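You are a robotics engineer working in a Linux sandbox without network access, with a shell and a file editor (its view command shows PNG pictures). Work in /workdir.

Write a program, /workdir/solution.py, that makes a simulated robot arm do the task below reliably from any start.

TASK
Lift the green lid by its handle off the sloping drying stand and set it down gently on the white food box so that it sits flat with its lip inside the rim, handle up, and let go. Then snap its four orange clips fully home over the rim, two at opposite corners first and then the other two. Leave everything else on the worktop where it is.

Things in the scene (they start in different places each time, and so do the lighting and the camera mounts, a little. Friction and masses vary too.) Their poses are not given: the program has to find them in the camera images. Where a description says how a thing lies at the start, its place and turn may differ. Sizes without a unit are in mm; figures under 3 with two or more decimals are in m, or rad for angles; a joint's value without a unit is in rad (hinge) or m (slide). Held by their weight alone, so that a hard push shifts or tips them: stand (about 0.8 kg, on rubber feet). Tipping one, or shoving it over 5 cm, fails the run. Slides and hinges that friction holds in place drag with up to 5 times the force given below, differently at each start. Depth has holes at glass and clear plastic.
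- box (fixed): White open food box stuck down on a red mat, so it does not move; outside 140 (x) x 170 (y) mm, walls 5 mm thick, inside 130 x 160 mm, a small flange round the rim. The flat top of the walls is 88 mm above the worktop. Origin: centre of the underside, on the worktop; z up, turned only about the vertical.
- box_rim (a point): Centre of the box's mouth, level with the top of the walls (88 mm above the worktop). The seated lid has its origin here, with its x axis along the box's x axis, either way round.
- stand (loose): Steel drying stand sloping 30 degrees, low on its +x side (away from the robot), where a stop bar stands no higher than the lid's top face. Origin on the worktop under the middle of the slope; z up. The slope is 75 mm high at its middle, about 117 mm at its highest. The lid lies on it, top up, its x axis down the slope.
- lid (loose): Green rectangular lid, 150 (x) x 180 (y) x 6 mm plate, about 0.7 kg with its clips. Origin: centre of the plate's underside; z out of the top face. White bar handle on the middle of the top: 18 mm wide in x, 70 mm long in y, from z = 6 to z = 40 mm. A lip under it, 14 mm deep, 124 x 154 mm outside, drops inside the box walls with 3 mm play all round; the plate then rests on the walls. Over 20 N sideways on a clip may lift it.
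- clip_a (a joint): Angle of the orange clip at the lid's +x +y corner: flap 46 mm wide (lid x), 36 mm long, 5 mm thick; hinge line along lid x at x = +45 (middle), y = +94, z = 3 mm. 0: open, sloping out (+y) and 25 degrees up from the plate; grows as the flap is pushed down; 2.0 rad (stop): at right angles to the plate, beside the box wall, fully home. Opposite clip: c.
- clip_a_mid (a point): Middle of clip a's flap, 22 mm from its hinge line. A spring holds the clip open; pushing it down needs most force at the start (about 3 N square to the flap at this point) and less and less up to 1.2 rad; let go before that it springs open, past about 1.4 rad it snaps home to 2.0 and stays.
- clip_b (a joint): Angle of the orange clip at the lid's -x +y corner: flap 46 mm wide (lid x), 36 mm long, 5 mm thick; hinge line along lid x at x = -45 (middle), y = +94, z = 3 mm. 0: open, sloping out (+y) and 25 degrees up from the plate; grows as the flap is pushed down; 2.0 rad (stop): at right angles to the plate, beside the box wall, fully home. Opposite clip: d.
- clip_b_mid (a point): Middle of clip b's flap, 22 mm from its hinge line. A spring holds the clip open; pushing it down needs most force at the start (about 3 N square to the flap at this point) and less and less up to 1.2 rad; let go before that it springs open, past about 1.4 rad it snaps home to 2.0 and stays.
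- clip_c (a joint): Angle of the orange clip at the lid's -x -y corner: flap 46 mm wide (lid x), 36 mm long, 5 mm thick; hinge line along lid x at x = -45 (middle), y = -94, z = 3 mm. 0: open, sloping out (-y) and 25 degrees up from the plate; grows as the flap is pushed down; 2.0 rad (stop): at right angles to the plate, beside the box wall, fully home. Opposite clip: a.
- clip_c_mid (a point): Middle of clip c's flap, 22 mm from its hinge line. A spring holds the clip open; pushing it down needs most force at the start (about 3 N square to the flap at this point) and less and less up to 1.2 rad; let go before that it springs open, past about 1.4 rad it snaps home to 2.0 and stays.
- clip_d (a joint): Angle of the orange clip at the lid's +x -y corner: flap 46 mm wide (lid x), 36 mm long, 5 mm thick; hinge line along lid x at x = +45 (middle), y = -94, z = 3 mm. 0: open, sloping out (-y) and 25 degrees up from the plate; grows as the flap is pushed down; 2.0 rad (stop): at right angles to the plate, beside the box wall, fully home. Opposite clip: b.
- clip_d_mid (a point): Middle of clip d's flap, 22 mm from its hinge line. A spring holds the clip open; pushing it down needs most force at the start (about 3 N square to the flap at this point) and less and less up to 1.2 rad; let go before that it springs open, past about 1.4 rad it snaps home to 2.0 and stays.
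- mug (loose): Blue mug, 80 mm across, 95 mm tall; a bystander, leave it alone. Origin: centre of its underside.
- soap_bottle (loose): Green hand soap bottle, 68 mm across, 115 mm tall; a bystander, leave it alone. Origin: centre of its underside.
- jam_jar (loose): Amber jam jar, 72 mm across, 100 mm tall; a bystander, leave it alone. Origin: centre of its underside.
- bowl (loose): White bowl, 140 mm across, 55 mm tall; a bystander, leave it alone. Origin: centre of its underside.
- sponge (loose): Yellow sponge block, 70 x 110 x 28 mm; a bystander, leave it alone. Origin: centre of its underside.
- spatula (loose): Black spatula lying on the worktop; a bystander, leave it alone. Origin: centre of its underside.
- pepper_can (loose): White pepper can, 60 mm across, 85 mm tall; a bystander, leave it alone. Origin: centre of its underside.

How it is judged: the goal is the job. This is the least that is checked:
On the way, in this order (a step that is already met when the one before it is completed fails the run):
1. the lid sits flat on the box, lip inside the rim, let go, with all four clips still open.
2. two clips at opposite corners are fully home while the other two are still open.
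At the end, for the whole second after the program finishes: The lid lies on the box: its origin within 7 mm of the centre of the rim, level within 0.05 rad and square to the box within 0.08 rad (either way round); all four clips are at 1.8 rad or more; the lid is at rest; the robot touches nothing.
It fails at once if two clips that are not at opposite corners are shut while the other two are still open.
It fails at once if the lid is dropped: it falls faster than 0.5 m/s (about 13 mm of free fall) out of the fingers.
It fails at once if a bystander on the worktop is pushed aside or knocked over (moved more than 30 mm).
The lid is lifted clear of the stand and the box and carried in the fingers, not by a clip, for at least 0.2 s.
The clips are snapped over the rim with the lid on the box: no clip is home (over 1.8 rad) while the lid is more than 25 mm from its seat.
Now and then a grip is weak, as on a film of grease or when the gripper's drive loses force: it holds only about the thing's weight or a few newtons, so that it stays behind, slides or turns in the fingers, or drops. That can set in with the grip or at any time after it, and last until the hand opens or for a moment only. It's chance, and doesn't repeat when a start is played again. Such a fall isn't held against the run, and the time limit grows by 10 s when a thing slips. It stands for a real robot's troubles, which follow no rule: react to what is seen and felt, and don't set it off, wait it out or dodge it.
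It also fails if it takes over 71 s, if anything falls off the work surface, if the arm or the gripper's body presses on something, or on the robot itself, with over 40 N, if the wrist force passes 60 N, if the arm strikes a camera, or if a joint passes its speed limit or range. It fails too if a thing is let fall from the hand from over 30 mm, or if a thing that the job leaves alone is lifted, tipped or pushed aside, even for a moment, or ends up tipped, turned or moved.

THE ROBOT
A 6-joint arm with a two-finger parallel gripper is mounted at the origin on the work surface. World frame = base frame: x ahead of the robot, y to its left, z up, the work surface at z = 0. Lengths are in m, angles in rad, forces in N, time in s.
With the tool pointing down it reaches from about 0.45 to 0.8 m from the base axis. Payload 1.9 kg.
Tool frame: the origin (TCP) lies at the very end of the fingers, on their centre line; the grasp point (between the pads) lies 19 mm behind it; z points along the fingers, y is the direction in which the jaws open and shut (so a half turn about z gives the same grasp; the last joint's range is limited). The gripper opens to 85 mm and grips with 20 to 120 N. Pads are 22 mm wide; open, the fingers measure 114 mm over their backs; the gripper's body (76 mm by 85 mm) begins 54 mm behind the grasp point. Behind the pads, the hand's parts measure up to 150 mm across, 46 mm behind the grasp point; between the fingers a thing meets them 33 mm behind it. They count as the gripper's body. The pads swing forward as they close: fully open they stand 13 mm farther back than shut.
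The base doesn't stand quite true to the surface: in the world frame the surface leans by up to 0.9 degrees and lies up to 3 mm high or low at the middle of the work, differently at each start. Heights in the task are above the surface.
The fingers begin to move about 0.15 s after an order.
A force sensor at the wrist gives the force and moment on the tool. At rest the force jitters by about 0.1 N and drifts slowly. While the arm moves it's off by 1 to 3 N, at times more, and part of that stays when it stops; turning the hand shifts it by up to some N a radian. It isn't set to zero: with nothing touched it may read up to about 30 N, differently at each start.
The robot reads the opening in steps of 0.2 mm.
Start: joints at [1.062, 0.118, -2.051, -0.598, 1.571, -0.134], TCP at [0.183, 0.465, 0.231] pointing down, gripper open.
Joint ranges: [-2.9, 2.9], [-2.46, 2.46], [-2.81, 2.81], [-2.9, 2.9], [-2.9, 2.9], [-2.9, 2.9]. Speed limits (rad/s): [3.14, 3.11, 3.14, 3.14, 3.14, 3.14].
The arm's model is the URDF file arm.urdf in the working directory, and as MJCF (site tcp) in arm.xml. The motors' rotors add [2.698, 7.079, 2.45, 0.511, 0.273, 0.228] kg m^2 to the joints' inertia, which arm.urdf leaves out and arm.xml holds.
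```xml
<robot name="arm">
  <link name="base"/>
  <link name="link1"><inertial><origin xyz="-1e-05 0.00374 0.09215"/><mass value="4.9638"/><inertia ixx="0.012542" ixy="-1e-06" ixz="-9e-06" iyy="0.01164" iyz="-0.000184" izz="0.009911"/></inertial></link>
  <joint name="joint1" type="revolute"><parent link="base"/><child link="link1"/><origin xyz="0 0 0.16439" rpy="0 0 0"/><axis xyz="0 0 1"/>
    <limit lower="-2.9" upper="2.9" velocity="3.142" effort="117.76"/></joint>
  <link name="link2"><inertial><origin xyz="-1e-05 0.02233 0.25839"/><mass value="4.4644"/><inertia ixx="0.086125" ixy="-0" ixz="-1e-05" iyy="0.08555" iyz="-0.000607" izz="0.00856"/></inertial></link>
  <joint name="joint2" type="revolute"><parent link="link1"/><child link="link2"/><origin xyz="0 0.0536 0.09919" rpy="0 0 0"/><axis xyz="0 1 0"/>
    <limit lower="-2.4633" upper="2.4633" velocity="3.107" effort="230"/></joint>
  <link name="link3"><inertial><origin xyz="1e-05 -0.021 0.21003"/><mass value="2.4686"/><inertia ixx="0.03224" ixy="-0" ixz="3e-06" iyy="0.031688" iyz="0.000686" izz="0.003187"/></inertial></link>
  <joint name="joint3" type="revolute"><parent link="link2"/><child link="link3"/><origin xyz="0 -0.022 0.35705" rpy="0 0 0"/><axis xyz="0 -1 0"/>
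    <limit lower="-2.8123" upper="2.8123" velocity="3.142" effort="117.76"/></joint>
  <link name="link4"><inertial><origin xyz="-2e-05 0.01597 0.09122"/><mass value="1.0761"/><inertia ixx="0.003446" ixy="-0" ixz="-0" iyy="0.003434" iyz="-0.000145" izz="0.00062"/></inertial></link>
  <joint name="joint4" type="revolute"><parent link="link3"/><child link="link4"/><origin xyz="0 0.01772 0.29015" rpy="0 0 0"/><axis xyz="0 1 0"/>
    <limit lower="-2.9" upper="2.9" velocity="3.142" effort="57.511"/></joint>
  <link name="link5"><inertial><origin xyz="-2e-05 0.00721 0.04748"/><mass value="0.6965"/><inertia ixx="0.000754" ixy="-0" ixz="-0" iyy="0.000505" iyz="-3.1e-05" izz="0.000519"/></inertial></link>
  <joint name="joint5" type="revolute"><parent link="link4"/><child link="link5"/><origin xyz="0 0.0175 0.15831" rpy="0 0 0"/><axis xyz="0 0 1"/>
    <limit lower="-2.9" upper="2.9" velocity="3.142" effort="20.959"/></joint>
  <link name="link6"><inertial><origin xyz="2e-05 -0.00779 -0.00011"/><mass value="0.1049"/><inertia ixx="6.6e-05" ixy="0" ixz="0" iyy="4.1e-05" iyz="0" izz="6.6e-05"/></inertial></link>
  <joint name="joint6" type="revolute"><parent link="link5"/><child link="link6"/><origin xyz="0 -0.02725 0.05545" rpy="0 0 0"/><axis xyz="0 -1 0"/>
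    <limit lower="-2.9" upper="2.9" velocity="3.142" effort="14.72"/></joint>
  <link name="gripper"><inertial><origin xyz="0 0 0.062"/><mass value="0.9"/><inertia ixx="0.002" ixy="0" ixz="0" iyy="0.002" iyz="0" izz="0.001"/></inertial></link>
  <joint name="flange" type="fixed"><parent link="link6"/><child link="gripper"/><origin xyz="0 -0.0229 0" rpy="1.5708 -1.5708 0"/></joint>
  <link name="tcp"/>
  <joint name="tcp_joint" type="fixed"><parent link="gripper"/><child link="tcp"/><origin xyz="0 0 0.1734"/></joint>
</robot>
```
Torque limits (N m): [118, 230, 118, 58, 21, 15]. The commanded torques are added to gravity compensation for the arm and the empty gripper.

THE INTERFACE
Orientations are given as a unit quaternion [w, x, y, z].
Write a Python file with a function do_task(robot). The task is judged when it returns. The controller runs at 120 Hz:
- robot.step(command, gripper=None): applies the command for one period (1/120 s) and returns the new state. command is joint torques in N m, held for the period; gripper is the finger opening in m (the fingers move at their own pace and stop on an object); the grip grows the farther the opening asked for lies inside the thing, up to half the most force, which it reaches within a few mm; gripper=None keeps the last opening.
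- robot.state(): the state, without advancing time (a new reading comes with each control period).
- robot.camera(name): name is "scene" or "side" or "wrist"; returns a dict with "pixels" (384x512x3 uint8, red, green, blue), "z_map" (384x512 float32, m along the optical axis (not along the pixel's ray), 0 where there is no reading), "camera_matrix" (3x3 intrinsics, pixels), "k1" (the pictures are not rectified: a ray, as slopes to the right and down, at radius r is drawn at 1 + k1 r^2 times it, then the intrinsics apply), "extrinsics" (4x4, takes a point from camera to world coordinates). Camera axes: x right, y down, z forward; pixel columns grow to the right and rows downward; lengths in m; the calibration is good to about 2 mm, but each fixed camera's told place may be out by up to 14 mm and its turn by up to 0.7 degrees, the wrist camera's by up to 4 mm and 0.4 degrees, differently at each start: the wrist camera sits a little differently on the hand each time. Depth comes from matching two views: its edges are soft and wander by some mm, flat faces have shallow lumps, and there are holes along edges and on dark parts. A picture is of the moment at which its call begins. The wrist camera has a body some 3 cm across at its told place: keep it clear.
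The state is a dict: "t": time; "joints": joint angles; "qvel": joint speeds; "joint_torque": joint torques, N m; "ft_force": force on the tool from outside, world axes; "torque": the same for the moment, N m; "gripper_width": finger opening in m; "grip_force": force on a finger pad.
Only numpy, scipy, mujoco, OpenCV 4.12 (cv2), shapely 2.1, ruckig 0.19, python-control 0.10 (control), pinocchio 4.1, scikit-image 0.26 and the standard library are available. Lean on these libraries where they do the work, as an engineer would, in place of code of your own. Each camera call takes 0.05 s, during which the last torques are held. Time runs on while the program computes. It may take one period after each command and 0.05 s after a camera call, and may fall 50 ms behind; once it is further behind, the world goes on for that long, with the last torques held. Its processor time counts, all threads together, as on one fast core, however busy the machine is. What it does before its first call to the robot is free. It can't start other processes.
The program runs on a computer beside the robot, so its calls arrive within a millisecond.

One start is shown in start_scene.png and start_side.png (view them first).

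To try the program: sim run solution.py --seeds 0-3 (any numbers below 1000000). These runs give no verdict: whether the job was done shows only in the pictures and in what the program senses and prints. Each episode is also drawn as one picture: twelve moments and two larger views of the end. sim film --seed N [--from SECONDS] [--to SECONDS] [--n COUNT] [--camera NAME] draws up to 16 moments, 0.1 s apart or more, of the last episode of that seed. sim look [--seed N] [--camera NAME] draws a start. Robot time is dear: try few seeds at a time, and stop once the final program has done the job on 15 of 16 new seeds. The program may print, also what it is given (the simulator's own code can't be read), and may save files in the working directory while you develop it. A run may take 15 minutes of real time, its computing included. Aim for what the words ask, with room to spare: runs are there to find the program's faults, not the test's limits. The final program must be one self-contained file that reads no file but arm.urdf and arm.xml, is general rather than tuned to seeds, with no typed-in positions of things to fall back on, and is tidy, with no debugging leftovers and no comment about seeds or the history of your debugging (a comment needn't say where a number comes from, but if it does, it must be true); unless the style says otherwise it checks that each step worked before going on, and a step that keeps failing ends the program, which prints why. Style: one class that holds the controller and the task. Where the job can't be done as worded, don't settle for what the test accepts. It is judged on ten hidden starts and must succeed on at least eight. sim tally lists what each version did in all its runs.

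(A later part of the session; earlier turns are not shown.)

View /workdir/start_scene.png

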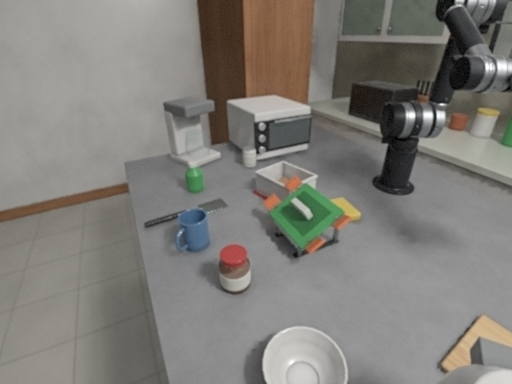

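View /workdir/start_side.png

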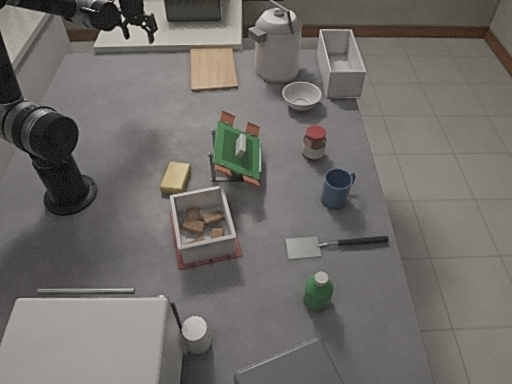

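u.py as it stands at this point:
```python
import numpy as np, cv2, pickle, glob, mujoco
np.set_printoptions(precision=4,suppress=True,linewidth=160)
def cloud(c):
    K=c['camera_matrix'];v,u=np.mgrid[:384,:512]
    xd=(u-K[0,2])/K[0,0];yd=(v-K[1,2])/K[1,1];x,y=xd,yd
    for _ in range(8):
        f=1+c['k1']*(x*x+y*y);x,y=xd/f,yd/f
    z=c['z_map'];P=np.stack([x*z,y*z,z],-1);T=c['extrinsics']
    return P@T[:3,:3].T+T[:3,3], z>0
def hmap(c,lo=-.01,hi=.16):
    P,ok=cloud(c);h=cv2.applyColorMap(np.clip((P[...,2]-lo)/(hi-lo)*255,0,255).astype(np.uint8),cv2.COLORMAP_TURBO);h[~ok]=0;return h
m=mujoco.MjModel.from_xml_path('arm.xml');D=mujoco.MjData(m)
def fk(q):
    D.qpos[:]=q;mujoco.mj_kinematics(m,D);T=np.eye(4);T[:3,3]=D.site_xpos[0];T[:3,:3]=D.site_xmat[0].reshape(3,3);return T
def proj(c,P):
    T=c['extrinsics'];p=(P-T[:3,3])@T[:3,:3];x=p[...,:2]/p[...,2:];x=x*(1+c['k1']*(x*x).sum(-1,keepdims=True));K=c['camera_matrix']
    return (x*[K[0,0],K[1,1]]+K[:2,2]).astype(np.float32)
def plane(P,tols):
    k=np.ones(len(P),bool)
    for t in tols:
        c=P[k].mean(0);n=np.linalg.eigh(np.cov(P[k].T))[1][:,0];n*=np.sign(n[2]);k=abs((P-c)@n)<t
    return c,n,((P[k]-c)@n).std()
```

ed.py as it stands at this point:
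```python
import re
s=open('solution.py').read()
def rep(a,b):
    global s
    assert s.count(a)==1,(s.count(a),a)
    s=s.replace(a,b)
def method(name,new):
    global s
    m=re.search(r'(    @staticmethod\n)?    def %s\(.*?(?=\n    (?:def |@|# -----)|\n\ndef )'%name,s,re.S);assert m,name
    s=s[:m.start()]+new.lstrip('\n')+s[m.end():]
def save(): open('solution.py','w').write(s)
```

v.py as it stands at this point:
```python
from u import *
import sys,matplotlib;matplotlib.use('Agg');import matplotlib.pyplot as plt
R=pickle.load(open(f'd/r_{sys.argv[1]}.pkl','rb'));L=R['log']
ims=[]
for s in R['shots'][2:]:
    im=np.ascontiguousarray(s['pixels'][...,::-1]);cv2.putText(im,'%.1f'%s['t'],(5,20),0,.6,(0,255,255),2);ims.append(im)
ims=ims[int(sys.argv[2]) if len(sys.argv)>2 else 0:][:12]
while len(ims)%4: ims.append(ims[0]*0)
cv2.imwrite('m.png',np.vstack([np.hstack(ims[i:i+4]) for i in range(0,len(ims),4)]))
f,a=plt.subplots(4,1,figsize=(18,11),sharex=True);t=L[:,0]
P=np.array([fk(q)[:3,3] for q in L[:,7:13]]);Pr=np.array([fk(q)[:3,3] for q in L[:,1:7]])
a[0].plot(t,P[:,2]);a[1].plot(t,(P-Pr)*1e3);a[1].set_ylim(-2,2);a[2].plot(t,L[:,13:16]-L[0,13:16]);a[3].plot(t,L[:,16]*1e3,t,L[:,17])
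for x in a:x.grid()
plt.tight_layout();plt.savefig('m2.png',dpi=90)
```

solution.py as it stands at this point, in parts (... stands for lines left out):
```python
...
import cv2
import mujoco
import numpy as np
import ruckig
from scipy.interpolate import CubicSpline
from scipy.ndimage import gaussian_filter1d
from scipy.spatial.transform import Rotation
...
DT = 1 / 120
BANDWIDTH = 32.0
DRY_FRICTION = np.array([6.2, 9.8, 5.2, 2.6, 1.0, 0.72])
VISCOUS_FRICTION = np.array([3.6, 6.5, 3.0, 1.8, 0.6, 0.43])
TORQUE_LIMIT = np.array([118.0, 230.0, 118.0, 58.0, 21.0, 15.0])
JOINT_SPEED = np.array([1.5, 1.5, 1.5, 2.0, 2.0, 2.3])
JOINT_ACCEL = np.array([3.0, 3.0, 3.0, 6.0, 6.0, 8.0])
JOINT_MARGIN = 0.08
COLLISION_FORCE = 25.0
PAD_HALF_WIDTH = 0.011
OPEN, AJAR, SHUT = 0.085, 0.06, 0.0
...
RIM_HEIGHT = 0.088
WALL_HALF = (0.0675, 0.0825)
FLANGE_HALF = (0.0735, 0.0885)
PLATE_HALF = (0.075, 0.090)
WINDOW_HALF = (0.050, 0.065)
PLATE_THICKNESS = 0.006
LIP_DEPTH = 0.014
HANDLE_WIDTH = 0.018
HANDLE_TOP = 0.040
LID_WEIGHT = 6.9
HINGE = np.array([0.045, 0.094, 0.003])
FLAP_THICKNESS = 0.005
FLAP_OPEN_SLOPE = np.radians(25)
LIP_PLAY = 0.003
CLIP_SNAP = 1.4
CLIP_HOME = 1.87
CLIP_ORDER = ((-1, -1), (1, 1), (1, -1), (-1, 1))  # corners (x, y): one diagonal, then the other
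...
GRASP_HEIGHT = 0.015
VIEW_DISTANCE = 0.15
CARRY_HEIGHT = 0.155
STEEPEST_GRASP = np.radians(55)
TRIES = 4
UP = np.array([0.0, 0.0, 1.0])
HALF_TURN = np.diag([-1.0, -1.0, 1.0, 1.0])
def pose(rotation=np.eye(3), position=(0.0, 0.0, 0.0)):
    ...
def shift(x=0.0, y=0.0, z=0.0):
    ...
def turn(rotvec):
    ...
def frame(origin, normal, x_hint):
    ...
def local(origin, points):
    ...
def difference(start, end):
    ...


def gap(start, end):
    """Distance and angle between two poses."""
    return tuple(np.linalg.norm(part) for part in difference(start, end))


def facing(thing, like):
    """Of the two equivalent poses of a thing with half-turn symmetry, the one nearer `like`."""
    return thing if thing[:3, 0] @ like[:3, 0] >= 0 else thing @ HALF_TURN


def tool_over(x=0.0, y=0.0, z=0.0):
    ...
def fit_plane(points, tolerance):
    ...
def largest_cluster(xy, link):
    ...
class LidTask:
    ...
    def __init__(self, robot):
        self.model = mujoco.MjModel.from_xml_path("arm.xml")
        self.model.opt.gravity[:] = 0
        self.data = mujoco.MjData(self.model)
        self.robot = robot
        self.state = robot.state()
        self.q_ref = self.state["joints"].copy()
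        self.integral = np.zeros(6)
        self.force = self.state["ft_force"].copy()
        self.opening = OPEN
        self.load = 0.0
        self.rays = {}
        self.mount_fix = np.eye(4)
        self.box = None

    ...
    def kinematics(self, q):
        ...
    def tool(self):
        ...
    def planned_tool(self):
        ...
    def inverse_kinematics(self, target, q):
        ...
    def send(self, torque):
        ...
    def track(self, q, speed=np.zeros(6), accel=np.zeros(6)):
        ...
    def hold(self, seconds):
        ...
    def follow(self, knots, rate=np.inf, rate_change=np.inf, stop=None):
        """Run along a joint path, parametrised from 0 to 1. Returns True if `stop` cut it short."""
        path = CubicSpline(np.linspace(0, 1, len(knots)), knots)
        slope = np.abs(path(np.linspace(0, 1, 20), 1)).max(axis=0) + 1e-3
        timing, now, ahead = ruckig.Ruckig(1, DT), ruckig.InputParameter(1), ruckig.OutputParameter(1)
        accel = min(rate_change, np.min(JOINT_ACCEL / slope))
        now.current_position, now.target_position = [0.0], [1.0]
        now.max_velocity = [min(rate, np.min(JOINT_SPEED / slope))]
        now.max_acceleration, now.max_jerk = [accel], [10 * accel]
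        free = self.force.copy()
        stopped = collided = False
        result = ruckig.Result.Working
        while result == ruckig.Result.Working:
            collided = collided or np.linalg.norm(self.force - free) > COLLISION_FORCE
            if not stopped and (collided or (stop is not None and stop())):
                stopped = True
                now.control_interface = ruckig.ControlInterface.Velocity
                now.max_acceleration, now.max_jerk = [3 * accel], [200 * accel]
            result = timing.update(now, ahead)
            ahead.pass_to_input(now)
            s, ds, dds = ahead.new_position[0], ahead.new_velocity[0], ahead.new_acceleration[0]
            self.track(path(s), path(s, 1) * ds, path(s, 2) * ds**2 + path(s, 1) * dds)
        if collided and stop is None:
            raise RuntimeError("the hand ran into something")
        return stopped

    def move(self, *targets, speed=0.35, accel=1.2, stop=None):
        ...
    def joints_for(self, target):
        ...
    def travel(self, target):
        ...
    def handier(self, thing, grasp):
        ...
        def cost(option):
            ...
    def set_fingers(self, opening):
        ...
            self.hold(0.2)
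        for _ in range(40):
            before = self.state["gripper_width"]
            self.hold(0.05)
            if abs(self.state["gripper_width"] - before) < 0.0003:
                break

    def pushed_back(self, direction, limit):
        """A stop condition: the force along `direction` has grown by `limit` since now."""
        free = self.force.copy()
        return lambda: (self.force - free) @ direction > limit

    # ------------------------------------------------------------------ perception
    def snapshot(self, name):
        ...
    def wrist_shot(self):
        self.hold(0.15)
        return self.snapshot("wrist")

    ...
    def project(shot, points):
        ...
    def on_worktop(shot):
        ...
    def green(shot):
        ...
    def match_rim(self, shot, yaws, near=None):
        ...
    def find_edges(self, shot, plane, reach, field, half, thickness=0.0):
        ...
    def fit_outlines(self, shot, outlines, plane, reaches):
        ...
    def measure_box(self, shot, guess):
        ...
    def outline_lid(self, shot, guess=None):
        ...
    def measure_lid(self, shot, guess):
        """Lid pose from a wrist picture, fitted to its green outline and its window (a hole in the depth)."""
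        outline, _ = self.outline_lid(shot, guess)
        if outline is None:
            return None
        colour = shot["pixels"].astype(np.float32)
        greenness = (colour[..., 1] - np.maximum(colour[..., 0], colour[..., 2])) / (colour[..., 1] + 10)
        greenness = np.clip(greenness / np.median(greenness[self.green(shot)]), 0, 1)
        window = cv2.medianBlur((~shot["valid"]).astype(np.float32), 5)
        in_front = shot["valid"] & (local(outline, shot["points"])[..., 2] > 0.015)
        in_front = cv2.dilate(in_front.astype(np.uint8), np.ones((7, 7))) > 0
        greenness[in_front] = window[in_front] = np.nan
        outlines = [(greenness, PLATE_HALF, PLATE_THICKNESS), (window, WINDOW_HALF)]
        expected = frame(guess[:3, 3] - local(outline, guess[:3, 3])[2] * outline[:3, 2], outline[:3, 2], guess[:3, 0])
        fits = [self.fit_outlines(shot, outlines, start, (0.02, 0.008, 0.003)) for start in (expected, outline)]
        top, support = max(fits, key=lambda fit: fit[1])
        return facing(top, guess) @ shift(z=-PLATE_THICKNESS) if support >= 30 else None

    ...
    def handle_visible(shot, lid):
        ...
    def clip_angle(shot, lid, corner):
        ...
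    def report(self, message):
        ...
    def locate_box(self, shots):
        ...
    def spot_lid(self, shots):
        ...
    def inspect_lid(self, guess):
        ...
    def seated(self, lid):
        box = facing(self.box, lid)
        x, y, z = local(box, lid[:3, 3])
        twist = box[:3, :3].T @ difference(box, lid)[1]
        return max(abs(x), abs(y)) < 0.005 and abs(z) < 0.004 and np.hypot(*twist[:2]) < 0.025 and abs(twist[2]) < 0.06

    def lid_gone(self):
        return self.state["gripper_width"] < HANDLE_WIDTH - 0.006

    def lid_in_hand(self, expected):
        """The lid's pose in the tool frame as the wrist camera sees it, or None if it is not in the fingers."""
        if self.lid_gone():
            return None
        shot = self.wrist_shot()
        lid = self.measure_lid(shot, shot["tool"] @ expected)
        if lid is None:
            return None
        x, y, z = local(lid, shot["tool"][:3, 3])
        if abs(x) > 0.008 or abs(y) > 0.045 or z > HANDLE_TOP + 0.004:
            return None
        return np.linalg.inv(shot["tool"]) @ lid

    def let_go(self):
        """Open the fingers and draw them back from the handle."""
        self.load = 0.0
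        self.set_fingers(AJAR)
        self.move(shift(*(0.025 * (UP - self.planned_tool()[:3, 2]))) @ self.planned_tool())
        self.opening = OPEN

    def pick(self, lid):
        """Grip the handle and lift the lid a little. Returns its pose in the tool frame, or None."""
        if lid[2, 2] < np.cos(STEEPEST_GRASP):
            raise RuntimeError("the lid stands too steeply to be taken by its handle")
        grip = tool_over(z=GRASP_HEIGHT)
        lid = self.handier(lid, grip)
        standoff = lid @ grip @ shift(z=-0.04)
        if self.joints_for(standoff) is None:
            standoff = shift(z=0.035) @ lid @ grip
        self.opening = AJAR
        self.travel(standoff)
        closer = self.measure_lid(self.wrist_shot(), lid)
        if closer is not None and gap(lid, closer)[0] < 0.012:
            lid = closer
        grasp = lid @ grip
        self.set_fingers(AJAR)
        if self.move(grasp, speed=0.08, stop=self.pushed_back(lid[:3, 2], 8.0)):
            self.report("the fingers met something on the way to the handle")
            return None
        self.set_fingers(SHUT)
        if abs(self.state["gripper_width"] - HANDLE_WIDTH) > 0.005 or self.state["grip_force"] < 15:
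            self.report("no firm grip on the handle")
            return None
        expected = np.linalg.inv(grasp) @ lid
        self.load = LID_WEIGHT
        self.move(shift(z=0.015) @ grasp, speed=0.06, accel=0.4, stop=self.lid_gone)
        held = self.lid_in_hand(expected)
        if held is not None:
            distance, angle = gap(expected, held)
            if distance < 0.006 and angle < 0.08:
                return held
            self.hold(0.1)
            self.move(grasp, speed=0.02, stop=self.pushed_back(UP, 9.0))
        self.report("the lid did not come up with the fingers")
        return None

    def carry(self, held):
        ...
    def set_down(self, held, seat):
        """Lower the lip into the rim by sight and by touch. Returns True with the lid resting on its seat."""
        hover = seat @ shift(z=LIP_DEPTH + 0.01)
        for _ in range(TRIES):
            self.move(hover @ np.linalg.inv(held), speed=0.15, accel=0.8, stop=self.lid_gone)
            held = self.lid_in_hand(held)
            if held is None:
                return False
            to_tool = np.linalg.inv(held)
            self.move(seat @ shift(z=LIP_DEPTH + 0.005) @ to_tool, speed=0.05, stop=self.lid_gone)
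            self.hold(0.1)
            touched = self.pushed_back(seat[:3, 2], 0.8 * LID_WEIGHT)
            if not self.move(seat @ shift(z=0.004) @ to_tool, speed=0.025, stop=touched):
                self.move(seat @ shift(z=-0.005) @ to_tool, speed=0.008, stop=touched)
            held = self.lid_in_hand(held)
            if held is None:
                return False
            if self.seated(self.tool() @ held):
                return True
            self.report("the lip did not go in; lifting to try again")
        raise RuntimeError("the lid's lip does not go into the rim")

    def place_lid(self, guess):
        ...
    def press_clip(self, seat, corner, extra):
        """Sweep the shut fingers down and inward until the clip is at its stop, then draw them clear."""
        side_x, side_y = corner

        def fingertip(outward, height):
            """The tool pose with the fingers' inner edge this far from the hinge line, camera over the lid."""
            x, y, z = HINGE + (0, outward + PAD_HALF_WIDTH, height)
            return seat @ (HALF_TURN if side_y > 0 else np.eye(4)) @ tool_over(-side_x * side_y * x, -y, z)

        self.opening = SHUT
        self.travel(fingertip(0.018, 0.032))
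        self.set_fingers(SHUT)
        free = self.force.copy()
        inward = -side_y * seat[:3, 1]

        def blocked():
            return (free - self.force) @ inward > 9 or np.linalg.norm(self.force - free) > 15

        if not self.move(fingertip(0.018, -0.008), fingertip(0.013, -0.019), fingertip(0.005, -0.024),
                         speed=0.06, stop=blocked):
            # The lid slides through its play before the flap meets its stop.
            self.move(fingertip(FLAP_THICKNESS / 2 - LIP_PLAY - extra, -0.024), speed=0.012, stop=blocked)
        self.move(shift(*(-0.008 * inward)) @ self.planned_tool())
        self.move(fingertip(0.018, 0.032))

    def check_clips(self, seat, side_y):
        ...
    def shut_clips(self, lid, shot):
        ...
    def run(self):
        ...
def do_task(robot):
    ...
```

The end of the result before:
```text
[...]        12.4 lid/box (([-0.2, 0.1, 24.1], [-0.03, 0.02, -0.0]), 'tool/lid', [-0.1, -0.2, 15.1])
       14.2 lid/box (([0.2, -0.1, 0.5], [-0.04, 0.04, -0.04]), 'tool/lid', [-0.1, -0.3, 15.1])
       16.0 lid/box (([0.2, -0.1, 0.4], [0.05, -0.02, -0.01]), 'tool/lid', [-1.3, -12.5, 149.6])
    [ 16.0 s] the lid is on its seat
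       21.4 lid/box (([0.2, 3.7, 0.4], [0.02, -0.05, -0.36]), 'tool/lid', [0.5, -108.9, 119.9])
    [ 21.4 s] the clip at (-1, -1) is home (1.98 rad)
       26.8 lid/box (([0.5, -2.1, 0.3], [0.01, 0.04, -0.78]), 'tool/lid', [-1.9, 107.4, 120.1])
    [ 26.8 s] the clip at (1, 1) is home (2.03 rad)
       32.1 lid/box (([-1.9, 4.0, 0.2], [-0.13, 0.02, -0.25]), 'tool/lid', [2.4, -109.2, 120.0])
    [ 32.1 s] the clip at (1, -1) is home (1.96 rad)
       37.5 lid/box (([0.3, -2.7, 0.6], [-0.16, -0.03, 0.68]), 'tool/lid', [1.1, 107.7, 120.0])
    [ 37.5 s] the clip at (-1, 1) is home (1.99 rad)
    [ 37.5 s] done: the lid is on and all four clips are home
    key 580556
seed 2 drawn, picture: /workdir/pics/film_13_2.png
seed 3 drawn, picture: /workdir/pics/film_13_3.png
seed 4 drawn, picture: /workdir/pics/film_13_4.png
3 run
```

```bash
cd /workdir; cat > v3.py <<'E'
from u import *
import sys,matplotlib;matplotlib.use('Agg');import matplotlib.pyplot as plt
R=pickle.load(open(f'd/r_{sys.argv[1]}.pkl','rb'));L=R['log'];L=L[(L[:,0]>float(sys.argv[2]))&(L[:,0]<float(sys.argv[3]))]
f,a=plt.subplots(3,1,figsize=(16,9),sharex=True);t=L[:,0]
P=np.array([fk(q)[:3,3] for q in L[:,7:13]])
a[0].plot(t,P[:,2]);a[1].plot(t,L[:,13:16]-L[0,13:16]);a[2].plot(t,L[:,16]*1e3,t,L[:,17])
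for x in a:x.grid()
plt.tight_layout();plt.savefig('m2.png',dpi=80)
E
python v3.py 522074 6.5 14
```

View /workdir/m2.png

View /workdir/pics/film_13_4.png

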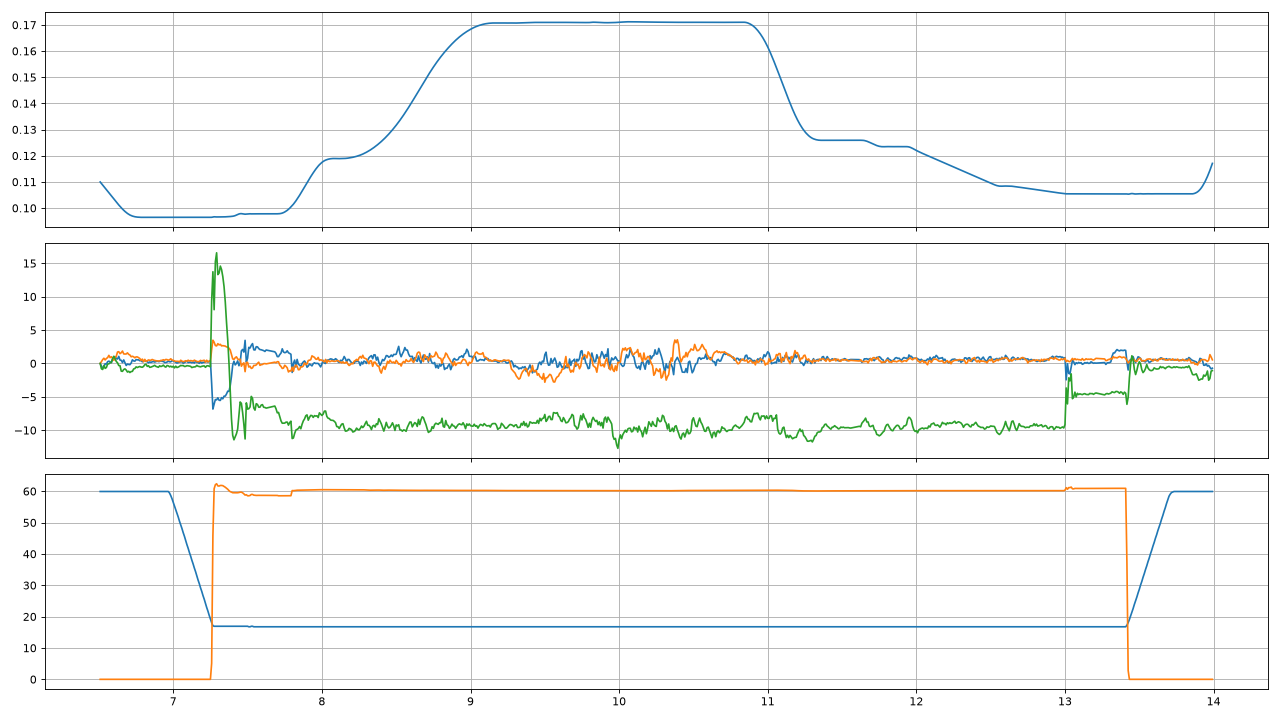

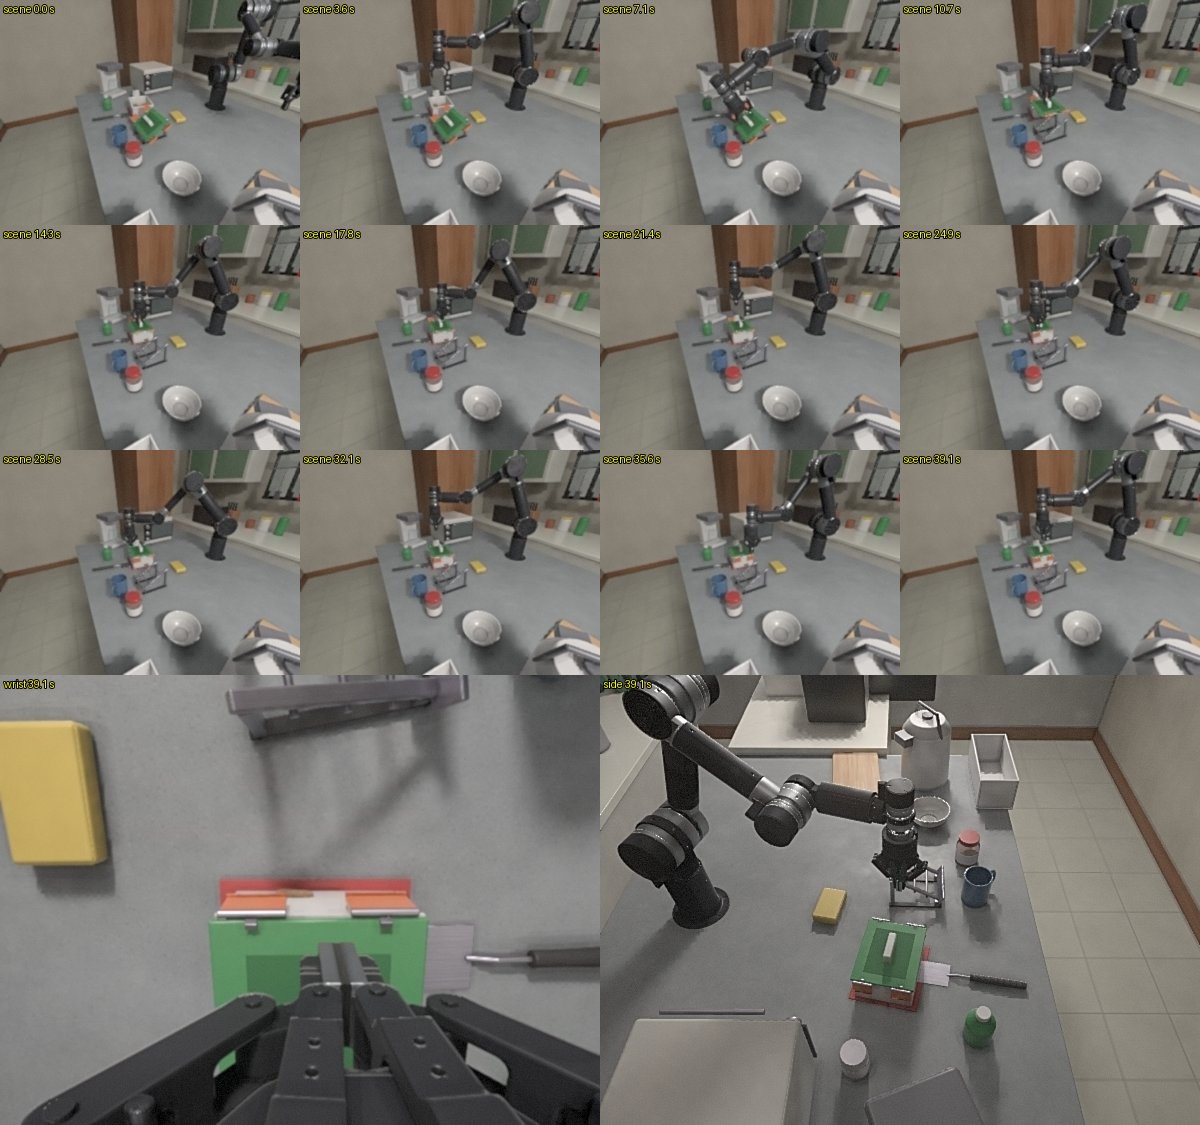

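```bash
cd /workdir; cat > e4.py <<'E'
from ed import *
rep('''        self.opening = OPEN
        self.load = 0.0
        self.rays''','''        self.force_at_rest = self.force.copy()
        self.opening = OPEN
        self.load = 0.0
        self.rays''')
rep('''        free = self.force.copy()
        stopped = collided = False''','''        harmless = np.array([self.force, self.force_at_rest])
        stopped = collided = False''')
rep("np.linalg.norm(self.force - free) > COLLISION_FORCE","np.linalg.norm(self.force - harmless, axis=1).min() > COLLISION_FORCE")
rep("if collided and stop is None:","if collided:")
rep('''        self.hold(0.15)
        return self.snapshot("wrist")''','''        self.hold(0.15)
        self.force_at_rest = self.force.copy()
        return self.snapshot("wrist")''')
rep('''def facing(''','''def settle(thing, plane):
    """The pose nearest `thing` that lies in the x-y plane of `plane`."""
    return frame(thing[:3, 3] - local(plane, thing[:3, 3])[2] * plane[:3, 2], plane[:3, 2], thing[:3, 0])


def facing(''')
rep('''        expected = frame(guess[:3, 3] - local(outline, guess[:3, 3])[2] * outline[:3, 2], outline[:3, 2], guess[:3, 0])
        fits = [self.fit_outlines(shot, outlines, start, (0.02, 0.008, 0.003)) for start in (expected, outline)]
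''','''        fits = [self.fit_outlines(shot, outlines, start, (0.02, 0.008, 0.003))
                for start in (settle(guess, outline), outline)]
''')
method('lid_in_hand','''
    def lid_in_hand(self, last_held):
        """The lid's pose in the tool frame as the wrist camera sees it, or None if it is not in the fingers."""
        if self.lid_gone():
            return None
        shot = self.wrist_shot()
        expected = shot["tool"] @ last_held
        lid = self.measure_lid(shot, expected)
        if lid is None:
            # Without its edges, the top face alone still tells whether the lid is at the fingers.
            top, _ = self.outline_lid(shot, expected)
            if top is None:
                return None
            lid = settle(expected, top @ shift(z=-PLATE_THICKNESS))
        if self.lid_gone() or local(lid, shot["tool"][:3, 3])[2] > HANDLE_TOP + 0.004:
            return None
        return np.linalg.inv(shot["tool"]) @ lid
''')
rep("distance < 0.006 and angle < 0.08","distance < 0.0035 and angle < 0.05")
rep("        return max(abs(x), abs(y)) < 0.005 and abs(z) < 0.004 and np.hypot(*twist[:2]) < 0.025 and abs(twist[2]) < 0.06",
"""        return (max(abs(x), abs(y)) < 0.006 and abs(z) < 0.004
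                and np.hypot(*twist[:2]) < 0.03 and abs(twist[2]) < 0.06)""")
rep("touched = self.pushed_back(seat[:3, 2], 0.8 * LID_WEIGHT)","touched = self.pushed_back(seat[:3, 2], LID_WEIGHT)")
save()
E
python e4.py; sed -i 's/^V=True/V=False/' devtail.py; cat solution.py devtail.py > dev.py; sim run dev.py --seeds 5-12
```

```text
seed 5: ran (40.34 s, 0.17 s of it while the program computed)
  peaks (forces smoothed over 0.04 s; joint_speed as a share of its limit): {'wrist_N': 11.05, 'joint_speed': 0.73}
  printed:
    [  3.5 s] box rim at [0.407 0.273 0.089]
    [ 16.2 s] the lid is on its seat
    [ 21.6 s] the clip at (-1, -1) is home (2.01 rad)
    [ 27.6 s] the clip at (1, 1) is home (2.0 rad)
    [ 33.1 s] the clip at (1, -1) is home (1.97 rad)
    [ 38.8 s] the clip at (-1, 1) is home (1.96 rad)
    [ 38.8 s] done: the lid is on and all four clips are home
    key 535531
seed 6: ran (39.84 s, 0.18 s of it while the program computed)
  peaks (forces smoothed over 0.04 s; joint_speed as a share of its limit): {'wrist_N': 9.73, 'joint_speed': 0.73}
  printed:
    [  4.0 s] box rim at [ 0.435 -0.142  0.092]
    [ 16.1 s] the lid is on its seat
    [ 21.6 s] the clip at (-1, -1) is home (1.98 rad)
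    [ 27.1 s] the clip at (1, 1) is home (2.02 rad)
    [ 32.6 s] the clip at (1, -1) is home (2.0 rad)
    [ 38.3 s] the clip at (-1, 1) is home (2.0 rad)
    [ 38.3 s] done: the lid is on and all four clips are home
    key 564073
seed 7: ran (44.28 s, 0.12 s of it while the program computed)
  peaks (forces smoothed over 0.04 s; joint_speed as a share of its limit): {'wrist_N': 22.41, 'joint_speed': 0.73}
  printed:
    [  3.9 s] box rim at [ 0.64  -0.164  0.089]
    [  8.5 s] the lid did not come up with the fingers
    [ 21.0 s] the lid is on its seat
    [ 26.3 s] the clip at (-1, -1) is home (1.99 rad)
    [ 31.7 s] the clip at (1, 1) is home (2.04 rad)
    [ 37.1 s] the clip at (1, -1) is home (2.01 rad)
    [ 42.7 s] the clip at (-1, 1) is home (2.05 rad)
    [ 42.7 s] done: the lid is on and all four clips are home
    key 529637
seed 8: ran (38.93 s, 0.16 s of it while the program computed)
  peaks (forces smoothed over 0.04 s; joint_speed as a share of its limit): {'wrist_N': 12.85, 'joint_speed': 0.73}
  printed:
    [  4.0 s] box rim at [ 0.509 -0.109  0.089]
    [ 15.5 s] the lid is on its seat
    [ 20.9 s] the clip at (-1, -1) is home (1.98 rad)
    [ 26.3 s] the clip at (1, 1) is home (2.02 rad)
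    [ 31.7 s] the clip at (1, -1) is home (1.98 rad)
    [ 37.4 s] the clip at (-1, 1) is home (2.0 rad)
    [ 37.4 s] done: the lid is on and all four clips are home
    key 574412
seed 9: ran (38.71 s, 0.16 s of it while the program computed)
  peaks (forces smoothed over 0.04 s; joint_speed as a share of its limit): {'wrist_N': 11.2, 'joint_speed': 0.73}
  printed:
    [  3.6 s] box rim at [0.587 0.149 0.088]
    [ 15.6 s] the lid is on its seat
    [ 21.0 s] the clip at (-1, -1) is home (2.01 rad)
    [ 26.4 s] the clip at (1, 1) is home (2.0 rad)
    [ 31.8 s] the clip at (1, -1) is home (2.03 rad)
    [ 37.1 s] the clip at (-1, 1) is home (1.99 rad)
    [ 37.1 s] done: the lid is on and all four clips are home
    key 578256
seed 10: ran (39.53 s, 0.14 s of it while the program computed)
  peaks (forces smoothed over 0.04 s; joint_speed as a share of its limit): {'wrist_N': 10.92, 'joint_speed': 0.73}
  printed:
    [  4.0 s] box rim at [ 0.611 -0.289  0.085]
    [ 16.4 s] the lid is on its seat
    [ 21.7 s] the clip at (-1, -1) is home (1.94 rad)
    [ 27.1 s] the clip at (1, 1) is home (2.0 rad)
    [ 32.5 s] the clip at (1, -1) is home (1.97 rad)
    [ 38.0 s] the clip at (-1, 1) is home (2.01 rad)
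    [ 38.0 s] done: the lid is on and all four clips are home
    key 583377
seed 11: ran (38.74 s, 0.16 s of it while the program computed)
  peaks (forces smoothed over 0.04 s; joint_speed as a share of its limit): {'wrist_N': 17.55, 'joint_speed': 0.73}
  printed:
    [  3.9 s] box rim at [ 0.566 -0.133  0.083]
    [ 15.3 s] the lid is on its seat
    [ 20.7 s] the clip at (-1, -1) is home (2.01 rad)
    [ 26.1 s] the clip at (1, 1) is home (2.04 rad)
    [ 31.5 s] the clip at (1, -1) is home (2.01 rad)
    [ 37.2 s] the clip at (-1, 1) is home (2.03 rad)
    [ 37.2 s] done: the lid is on and all four clips are home
    key 560614
seed 12: ran (39.02 s, 0.17 s of it while the program computed)
  peaks (forces smoothed over 0.04 s; joint_speed as a share of its limit): {'wrist_N': 10.73, 'joint_speed': 0.73}
  printed:
    [  3.5 s] box rim at [0.554 0.258 0.088]
    [ 15.4 s] the lid is on its seat
    [ 20.8 s] the clip at (-1, -1) is home (2.01 rad)
    [ 26.6 s] the clip at (1, 1) is home (2.02 rad)
    [ 32.0 s] the clip at (1, -1) is home (2.02 rad)
    [ 37.5 s] the clip at (-1, 1) is home (2.0 rad)
    [ 37.5 s] done: the lid is on and all four clips are home
    key 527303
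seed 5 drawn, picture: /workdir/pics/film_21_5.png
seed 6 drawn, picture: /workdir/pics/film_21_6.png
seed 7 drawn, picture: /workdir/pics/film_21_7.png
seed 8 drawn, picture: /workdir/pics/film_21_8.png
seed 9 drawn, picture: /workdir/pics/film_21_9.png
seed 10 drawn, picture: /workdir/pics/film_21_10.png
seed 11 drawn, picture: /workdir/pics/film_21_11.png
seed 12 drawn, picture: /workdir/pics/film_21_12.png
8 run
```

```bash
cd /workdir; python v3.py 560614 5 16; cp m2.png m3.png; python v3.py 529637 5.5 16; sim film --seed 7 --from 7 --to 14 --n 16 --camera side
```

View /workdir/m2.png

View /workdir/m3.png

```text
picture: /workdir/pics/part_1_7.png
```

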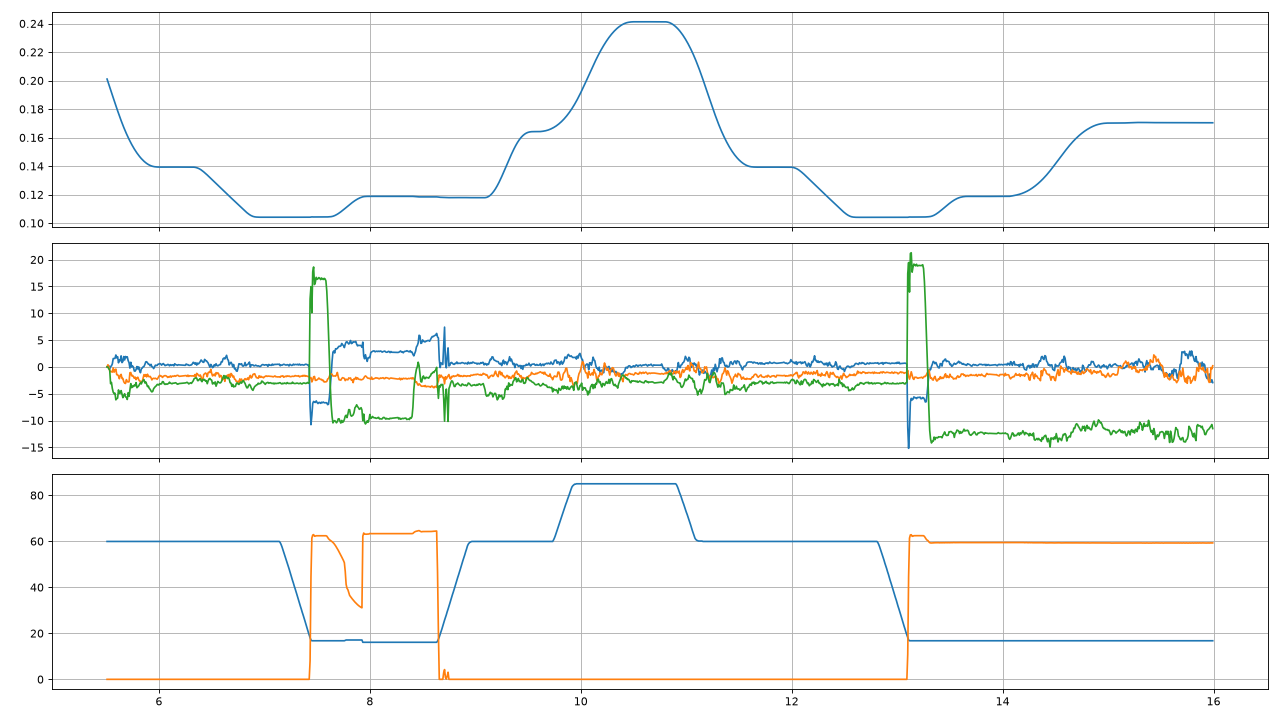

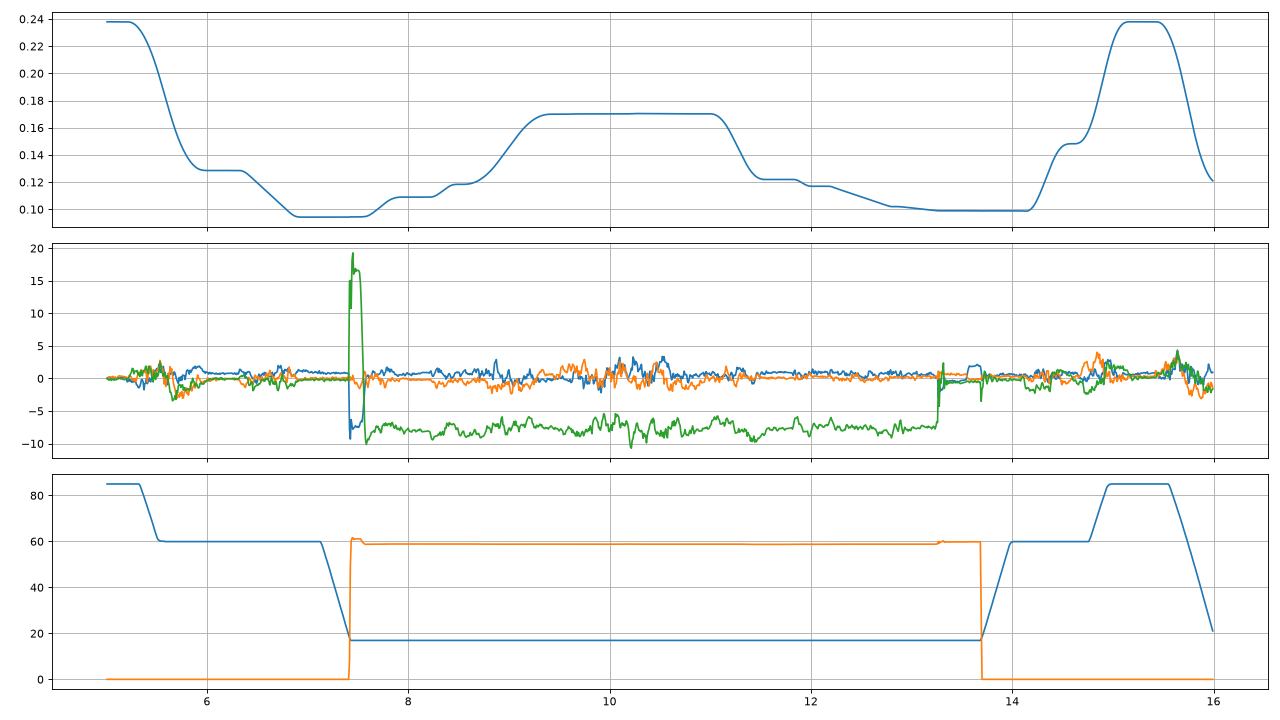

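```bash
cd /workdir; cat > e5.py <<'E'
from ed import *
rep('''    def pushed_back(''','''    def squeeze(self):
        """Close on the handle, slowly at the last, backing off as the pads swing forward against it."""
        tool, jacobian = self.kinematics(self.q_ref)
        backward = np.linalg.solve(jacobian, np.r_[-tool[:3, 2], 0, 0, 0])
        free = self.force.copy()
        for t in np.arange(0, 0.9, DT):
            self.opening = HANDLE_WIDTH + np.interp(t, (0.25, 0.6, 0.65), (0.003, -0.004, -HANDLE_WIDTH))
            speed = backward * 0.0008 * max(0.0, (free - self.force) @ tool[:3, 2] - 2)
            self.track(self.q_ref + speed * DT, speed)
        self.set_fingers(SHUT)

    def pushed_back(''')
rep('''        self.set_fingers(SHUT)
        if abs(self.state["gripper_width"] - HANDLE''','''        self.squeeze()
        if abs(self.state["gripper_width"] - HANDLE''')
rep("        self.move(fingertip(0.018, 0.032))\n","        self.move(fingertip(0.018, 0.08))\n")
save()
E
python e5.py; cat > droptail.py <<'E'

_D=dict(t=None,done=False)
_carry=LidTask.carry
def _c(self,held):
    if _D['t'] is None:
        k=int(abs(_L['shots'][0]['extrinsics'][0,3])*1e6);_D['t']=self.state['t']+0.6+(k%10)*0.26;print('   induced drop at',round(_D['t']+.15,2))
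    return _carry(self,held)
LidTask.carry=_c
_send=LidTask.send
def _s(self,tq):
    o=self.opening
    if _D['t'] is not None and _D['t']<self.state['t']<_D['t']+.25: self.opening=0.022
    _send(self,tq);self.opening=o
LidTask.send=_s
V=True
E
cat solution.py devtail.py droptail.py > drop.py; sim run drop.py --seeds 6-9
```

```text
seed 6: ran (49.53 s, 0.17 s of it while the program computed)
  peaks (forces smoothed over 0.04 s; joint_speed as a share of its limit): {'wrist_N': 11.44, 'joint_speed': 0.73}
  printed:
    [  4.0 s] box rim at [ 0.435 -0.142  0.092]
       fix ([1.5, -1.0, -0.0], [-0.15, 0.09, 0.13])
       5.3 lid/box (([-66.6, -386.8, -0.2], [-0.06, -30.0, 3.67]), 'tool/lid', [68.5, 9.7, 140.5])
       6.5 lid/box (([67.8, 387.0, -0.0], [0.11, 30.01, 3.84]), 'tool/lid', [-0.9, -0.0, 54.4])
       8.9 lid/box (([67.9, 387.4, 14.8], [0.11, 30.04, 3.84]), 'tool/lid', [-0.2, -0.5, 15.1])
       induced drop at 10.48
    [ 12.1 s] lost hold of the lid; looking for it
       13.9 lid/box (([-70.7, -350.5, 0.0], [4.11, -30.27, 5.89]), 'tool/lid', [63.0, 7.6, 137.3])
       15.2 lid/box (([71.7, 350.9, 0.4], [-3.87, 30.33, 6.45]), 'tool/lid', [-0.6, -0.1, 54.4])
       17.6 lid/box (([71.8, 351.3, 15.3], [-3.85, 30.28, 6.43]), 'tool/lid', [-0.1, -0.4, 15.0])
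       21.3 lid/box (([-0.3, 0.0, 24.0], [-0.01, 0.04, -0.1]), 'tool/lid', [0.1, -0.3, 14.9])
       23.0 lid/box (([0.2, -0.1, 1.3], [-0.02, 0.04, -0.0]), 'tool/lid', [0.1, -0.3, 14.9])
       25.0 lid/box (([0.3, -0.4, 0.5], [0.05, 0.01, 0.02]), 'tool/lid', [-1.8, -11.3, 149.6])
    [ 25.0 s] the lid is on its seat
       30.6 lid/box (([1.9, 3.8, 0.7], [0.12, -0.02, -0.71]), 'tool/lid', [-0.6, -108.8, 119.9])
    [ 30.6 s] the clip at (-1, -1) is home (1.98 rad)
       36.4 lid/box (([-0.0, -2.4, 0.8], [-0.16, -0.03, -1.02]), 'tool/lid', [-1.6, 107.3, 120.1])
    [ 36.4 s] the clip at (1, 1) is home (2.02 rad)
       42.0 lid/box (([-0.3, 3.9, 0.7], [0.13, 0.01, -0.68]), 'tool/lid', [1.8, -108.5, 120.1])
    [ 42.0 s] the clip at (1, -1) is home (1.99 rad)
       48.0 lid/box (([0.2, -2.8, 0.9], [-0.23, 0.02, 0.68]), 'tool/lid', [1.1, 107.6, 120.1])
    [ 48.0 s] the clip at (-1, 1) is home (2.0 rad)
    [ 48.0 s] done: the lid is on and all four clips are home
    key 564073
seed 7: ran (38.27 s, 0.12 s of it while the program computed)
  peaks (forces smoothed over 0.04 s; joint_speed as a share of its limit): {'wrist_N': 16.59, 'joint_speed': 0.73}
  printed:
    [  3.9 s] box rim at [ 0.64  -0.164  0.09 ]
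       fix ([1.0, 1.6, 0.0], [0.05, 0.21, -0.03])
       5.0 lid/box (([-93.8, 297.5, -0.5], [0.13, 29.91, -23.08]), 'tool/lid', [-81.2, -3.0, 129.8])
       6.2 lid/box (([-93.4, 297.1, -0.9], [0.24, 30.02, -22.95]), 'tool/lid', [-0.7, 0.4, 55.3])
       8.6 lid/box (([-93.1, 297.1, 13.3], [0.37, 29.8, -22.66]), 'tool/lid', [-0.3, -0.0, 15.5])
       induced drop at 11.18
    [ 12.8 s] lost hold of the lid; looking for it
       14.4 lid/box (([0.8, -0.6, 0.4], [0.06, 0.04, 0.2]), 'tool/lid', [1.6, -10.6, 156.3])
    [ 14.4 s] the lid is on its seat
       19.9 lid/box (([1.1, 3.3, 0.2], [0.05, 0.01, -0.48]), 'tool/lid', [-0.3, -108.4, 120.4])
    [ 19.9 s] the clip at (-1, -1) is home (1.98 rad)
       25.4 lid/box (([1.1, -2.1, 0.4], [-0.15, -0.02, -0.64]), 'tool/lid', [-2.1, 106.8, 120.4])
    [ 25.4 s] the clip at (1, 1) is home (2.05 rad)
       31.0 lid/box (([-1.5, 3.4, 0.4], [0.13, 0.04, -0.02]), 'tool/lid', [1.5, -107.8, 120.1])
    [ 31.0 s] the clip at (1, -1) is home (2.01 rad)
       36.7 lid/box (([1.1, -2.3, 0.3], [-0.05, 0.02, 0.79]), 'tool/lid', [0.4, 107.3, 120.3])
    [ 36.7 s] the clip at (-1, 1) is home (2.04 rad)
    [ 36.7 s] done: the lid is on and all four clips are home
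    key 529637
seed 8: ran (48.05 s, 0.16 s of it while the program computed)
  peaks (forces smoothed over 0.04 s; joint_speed as a share of its limit): {'wrist_N': 15.75, 'joint_speed': 0.73}
  printed:
    [  4.0 s] box rim at [ 0.509 -0.109  0.089]
       fix ([1.9, 1.7, -0.1], [0.17, 0.05, -0.02])
       5.1 lid/box (([89.1, 253.1, -0.5], [-0.06, 30.09, -28.03]), 'tool/lid', [-63.6, -7.3, 136.6])
       6.3 lid/box (([89.7, 252.8, -1.0], [-0.02, 30.06, -27.7]), 'tool/lid', [-0.7, 0.1, 55.2])
       8.7 lid/box (([89.7, 252.8, 13.7], [-0.14, 30.09, -27.83]), 'tool/lid', [-0.1, -0.2, 15.3])
       induced drop at 9.95
    [ 11.6 s] lost hold of the lid; looking for it
       13.2 lid/box (([105.2, 245.8, -4.2], [-0.13, 27.28, -29.31]), 'tool/lid', [-61.7, -8.4, 141.3])
       14.3 lid/box (([105.7, 245.4, -4.6], [-0.06, 27.23, -29.0]), 'tool/lid', [-0.6, 0.1, 55.2])
       16.7 lid/box (([105.8, 245.6, 9.9], [-0.15, 27.23, -29.15]), 'tool/lid', [-0.1, -0.2, 15.4])
       20.2 lid/box (([-0.1, 0.3, 24.0], [0.07, 0.05, -0.07]), 'tool/lid', [0.0, -0.5, 15.4])
       22.0 lid/box (([0.2, 0.0, 0.2], [0.01, 0.03, -0.04]), 'tool/lid', [0.1, -0.5, 15.4])
       23.9 lid/box (([0.3, 0.1, 0.4], [0.06, 0.04, 0.09]), 'tool/lid', [-1.2, -12.3, 149.5])
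    [ 23.9 s] the lid is on its seat
       29.5 lid/box (([1.3, 3.5, 0.7], [0.25, 0.02, -0.4]), 'tool/lid', [-0.7, -108.2, 120.2])
    [ 29.5 s] the clip at (-1, -1) is home (1.98 rad)
       35.1 lid/box (([-0.2, -2.0, 0.4], [-0.09, 0.03, -0.89]), 'tool/lid', [-1.3, 107.0, 120.3])
    [ 35.1 s] the clip at (1, 1) is home (2.02 rad)
       40.7 lid/box (([-0.9, 3.6, 0.5], [0.1, -0.0, -0.2]), 'tool/lid', [1.5, -108.3, 120.3])
    [ 40.7 s] the clip at (1, -1) is home (1.98 rad)
       46.5 lid/box (([-0.2, -2.2, 0.6], [-0.19, 0.06, 0.75]), 'tool/lid', [1.5, 107.1, 120.4])
    [ 46.5 s] the clip at (-1, 1) is home (2.0 rad)
    [ 46.5 s] done: the lid is on and all four clips are home
    key 574412
seed 9: ran (64.61 s, 0.15 s of it while the program computed)
  peaks (forces smoothed over 0.04 s; joint_speed as a share of its limit): {'wrist_N': 17.19, 'joint_speed': 0.73}
  printed:
    [  3.6 s] box rim at [0.587 0.149 0.088]
       fix ([0.7, -1.2, 0.0], [0.04, -0.25, -0.02])
       4.9 lid/box (([105.1, 397.4, -0.6], [-0.03, -29.94, 1.72]), 'tool/lid', [76.0, -22.6, 127.2])
       6.1 lid/box (([104.2, 397.4, -1.1], [0.07, -29.98, 1.56]), 'tool/lid', [1.1, 0.1, 55.1])
       8.6 lid/box (([104.3, 397.5, 13.3], [-0.04, -29.97, 1.64]), 'tool/lid', [0.1, -0.1, 15.4])
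       induced drop at 10.87
    [ 12.5 s] lost hold of the lid; looking for it
       14.3 lid/box (([-50.9, -169.1, -42.2], [25.09, -0.01, -0.86]), 'tool/lid', [-9.7, 98.3, 164.8])
       15.3 lid/box (([51.1, 169.8, -42.8], [-25.13, 0.11, -0.6]), 'tool/lid', [0.0, -1.1, 55.1])
       17.7 lid/box (([51.5, 169.7, -28.3], [-25.0, 0.24, -0.44]), 'tool/lid', [-0.1, 0.2, 15.5])
       20.9 lid/box (([-0.1, -0.1, 24.0], [-0.12, -0.04, -0.02]), 'tool/lid', [-0.0, 0.3, 15.5])
       22.7 lid/box (([-0.3, 0.1, -0.1], [-0.01, 0.01, 0.02]), 'tool/lid', [-0.1, 0.3, 15.5])
       24.6 lid/box (([-0.1, 0.1, 0.3], [0.05, 0.04, -0.09]), 'tool/lid', [1.6, -11.4, 149.7])
    [ 24.6 s] the lid is on its seat
       30.0 lid/box (([0.1, 2.6, 0.3], [0.03, 0.01, -0.3]), 'tool/lid', [0.3, -107.8, 120.2])
    [ 30.0 s] the clip at (-1, -1) is home (2.01 rad)
       35.6 lid/box (([-0.2, -2.5, 0.2], [0.07, 0.07, -0.56]), 'tool/lid', [-0.9, 107.9, 120.2])
    [ 35.6 s] the clip at (1, 1) is home (2.0 rad)
       41.2 lid/box (([-2.2, 2.8, 0.3], [0.1, -0.01, 0.0]), 'tool/lid', [2.3, -107.9, 120.3])
    [ 41.2 s] the clip at (1, -1) is home (2.01 rad)
       45.7 lid/box (([-2.1, 2.4, 0.2], [0.12, 0.0, 0.21]), 'tool/lid', [2.3, 103.2, 120.0])
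    [ 45.7 s] the clip at (-1, 1) is not home yet (0.64 rad)
       51.1 lid/box (([-2.6, 2.4, 0.1], [0.14, 0.06, 0.25]), 'tool/lid', [2.8, 103.2, 120.0])
    [ 51.1 s] the clip at (-1, 1) is not home yet (0.72 rad)
       56.6 lid/box (([-2.6, 2.4, 0.2], [0.14, 0.03, 0.28]), 'tool/lid', [2.8, 103.2, 120.0])
    [ 56.6 s] the clip at (-1, 1) is not home yet (0.8 rad)
       63.0 lid/box (([-1.2, -2.2, 0.0], [0.21, -0.02, 1.12]), 'tool/lid', [3.2, 107.9, 120.0])
    [ 63.0 s] the clip at (-1, 1) is home (2.02 rad)
    [ 63.0 s] done: the lid is on and all four clips are home
    key 578256
seed 6 drawn, picture: /workdir/pics/film_25_6.png
seed 7 drawn, picture: /workdir/pics/film_25_7.png
seed 8 drawn, picture: /workdir/pics/film_25_8.png
seed 9 drawn, picture: /workdir/pics/film_25_9.png
4 run
```

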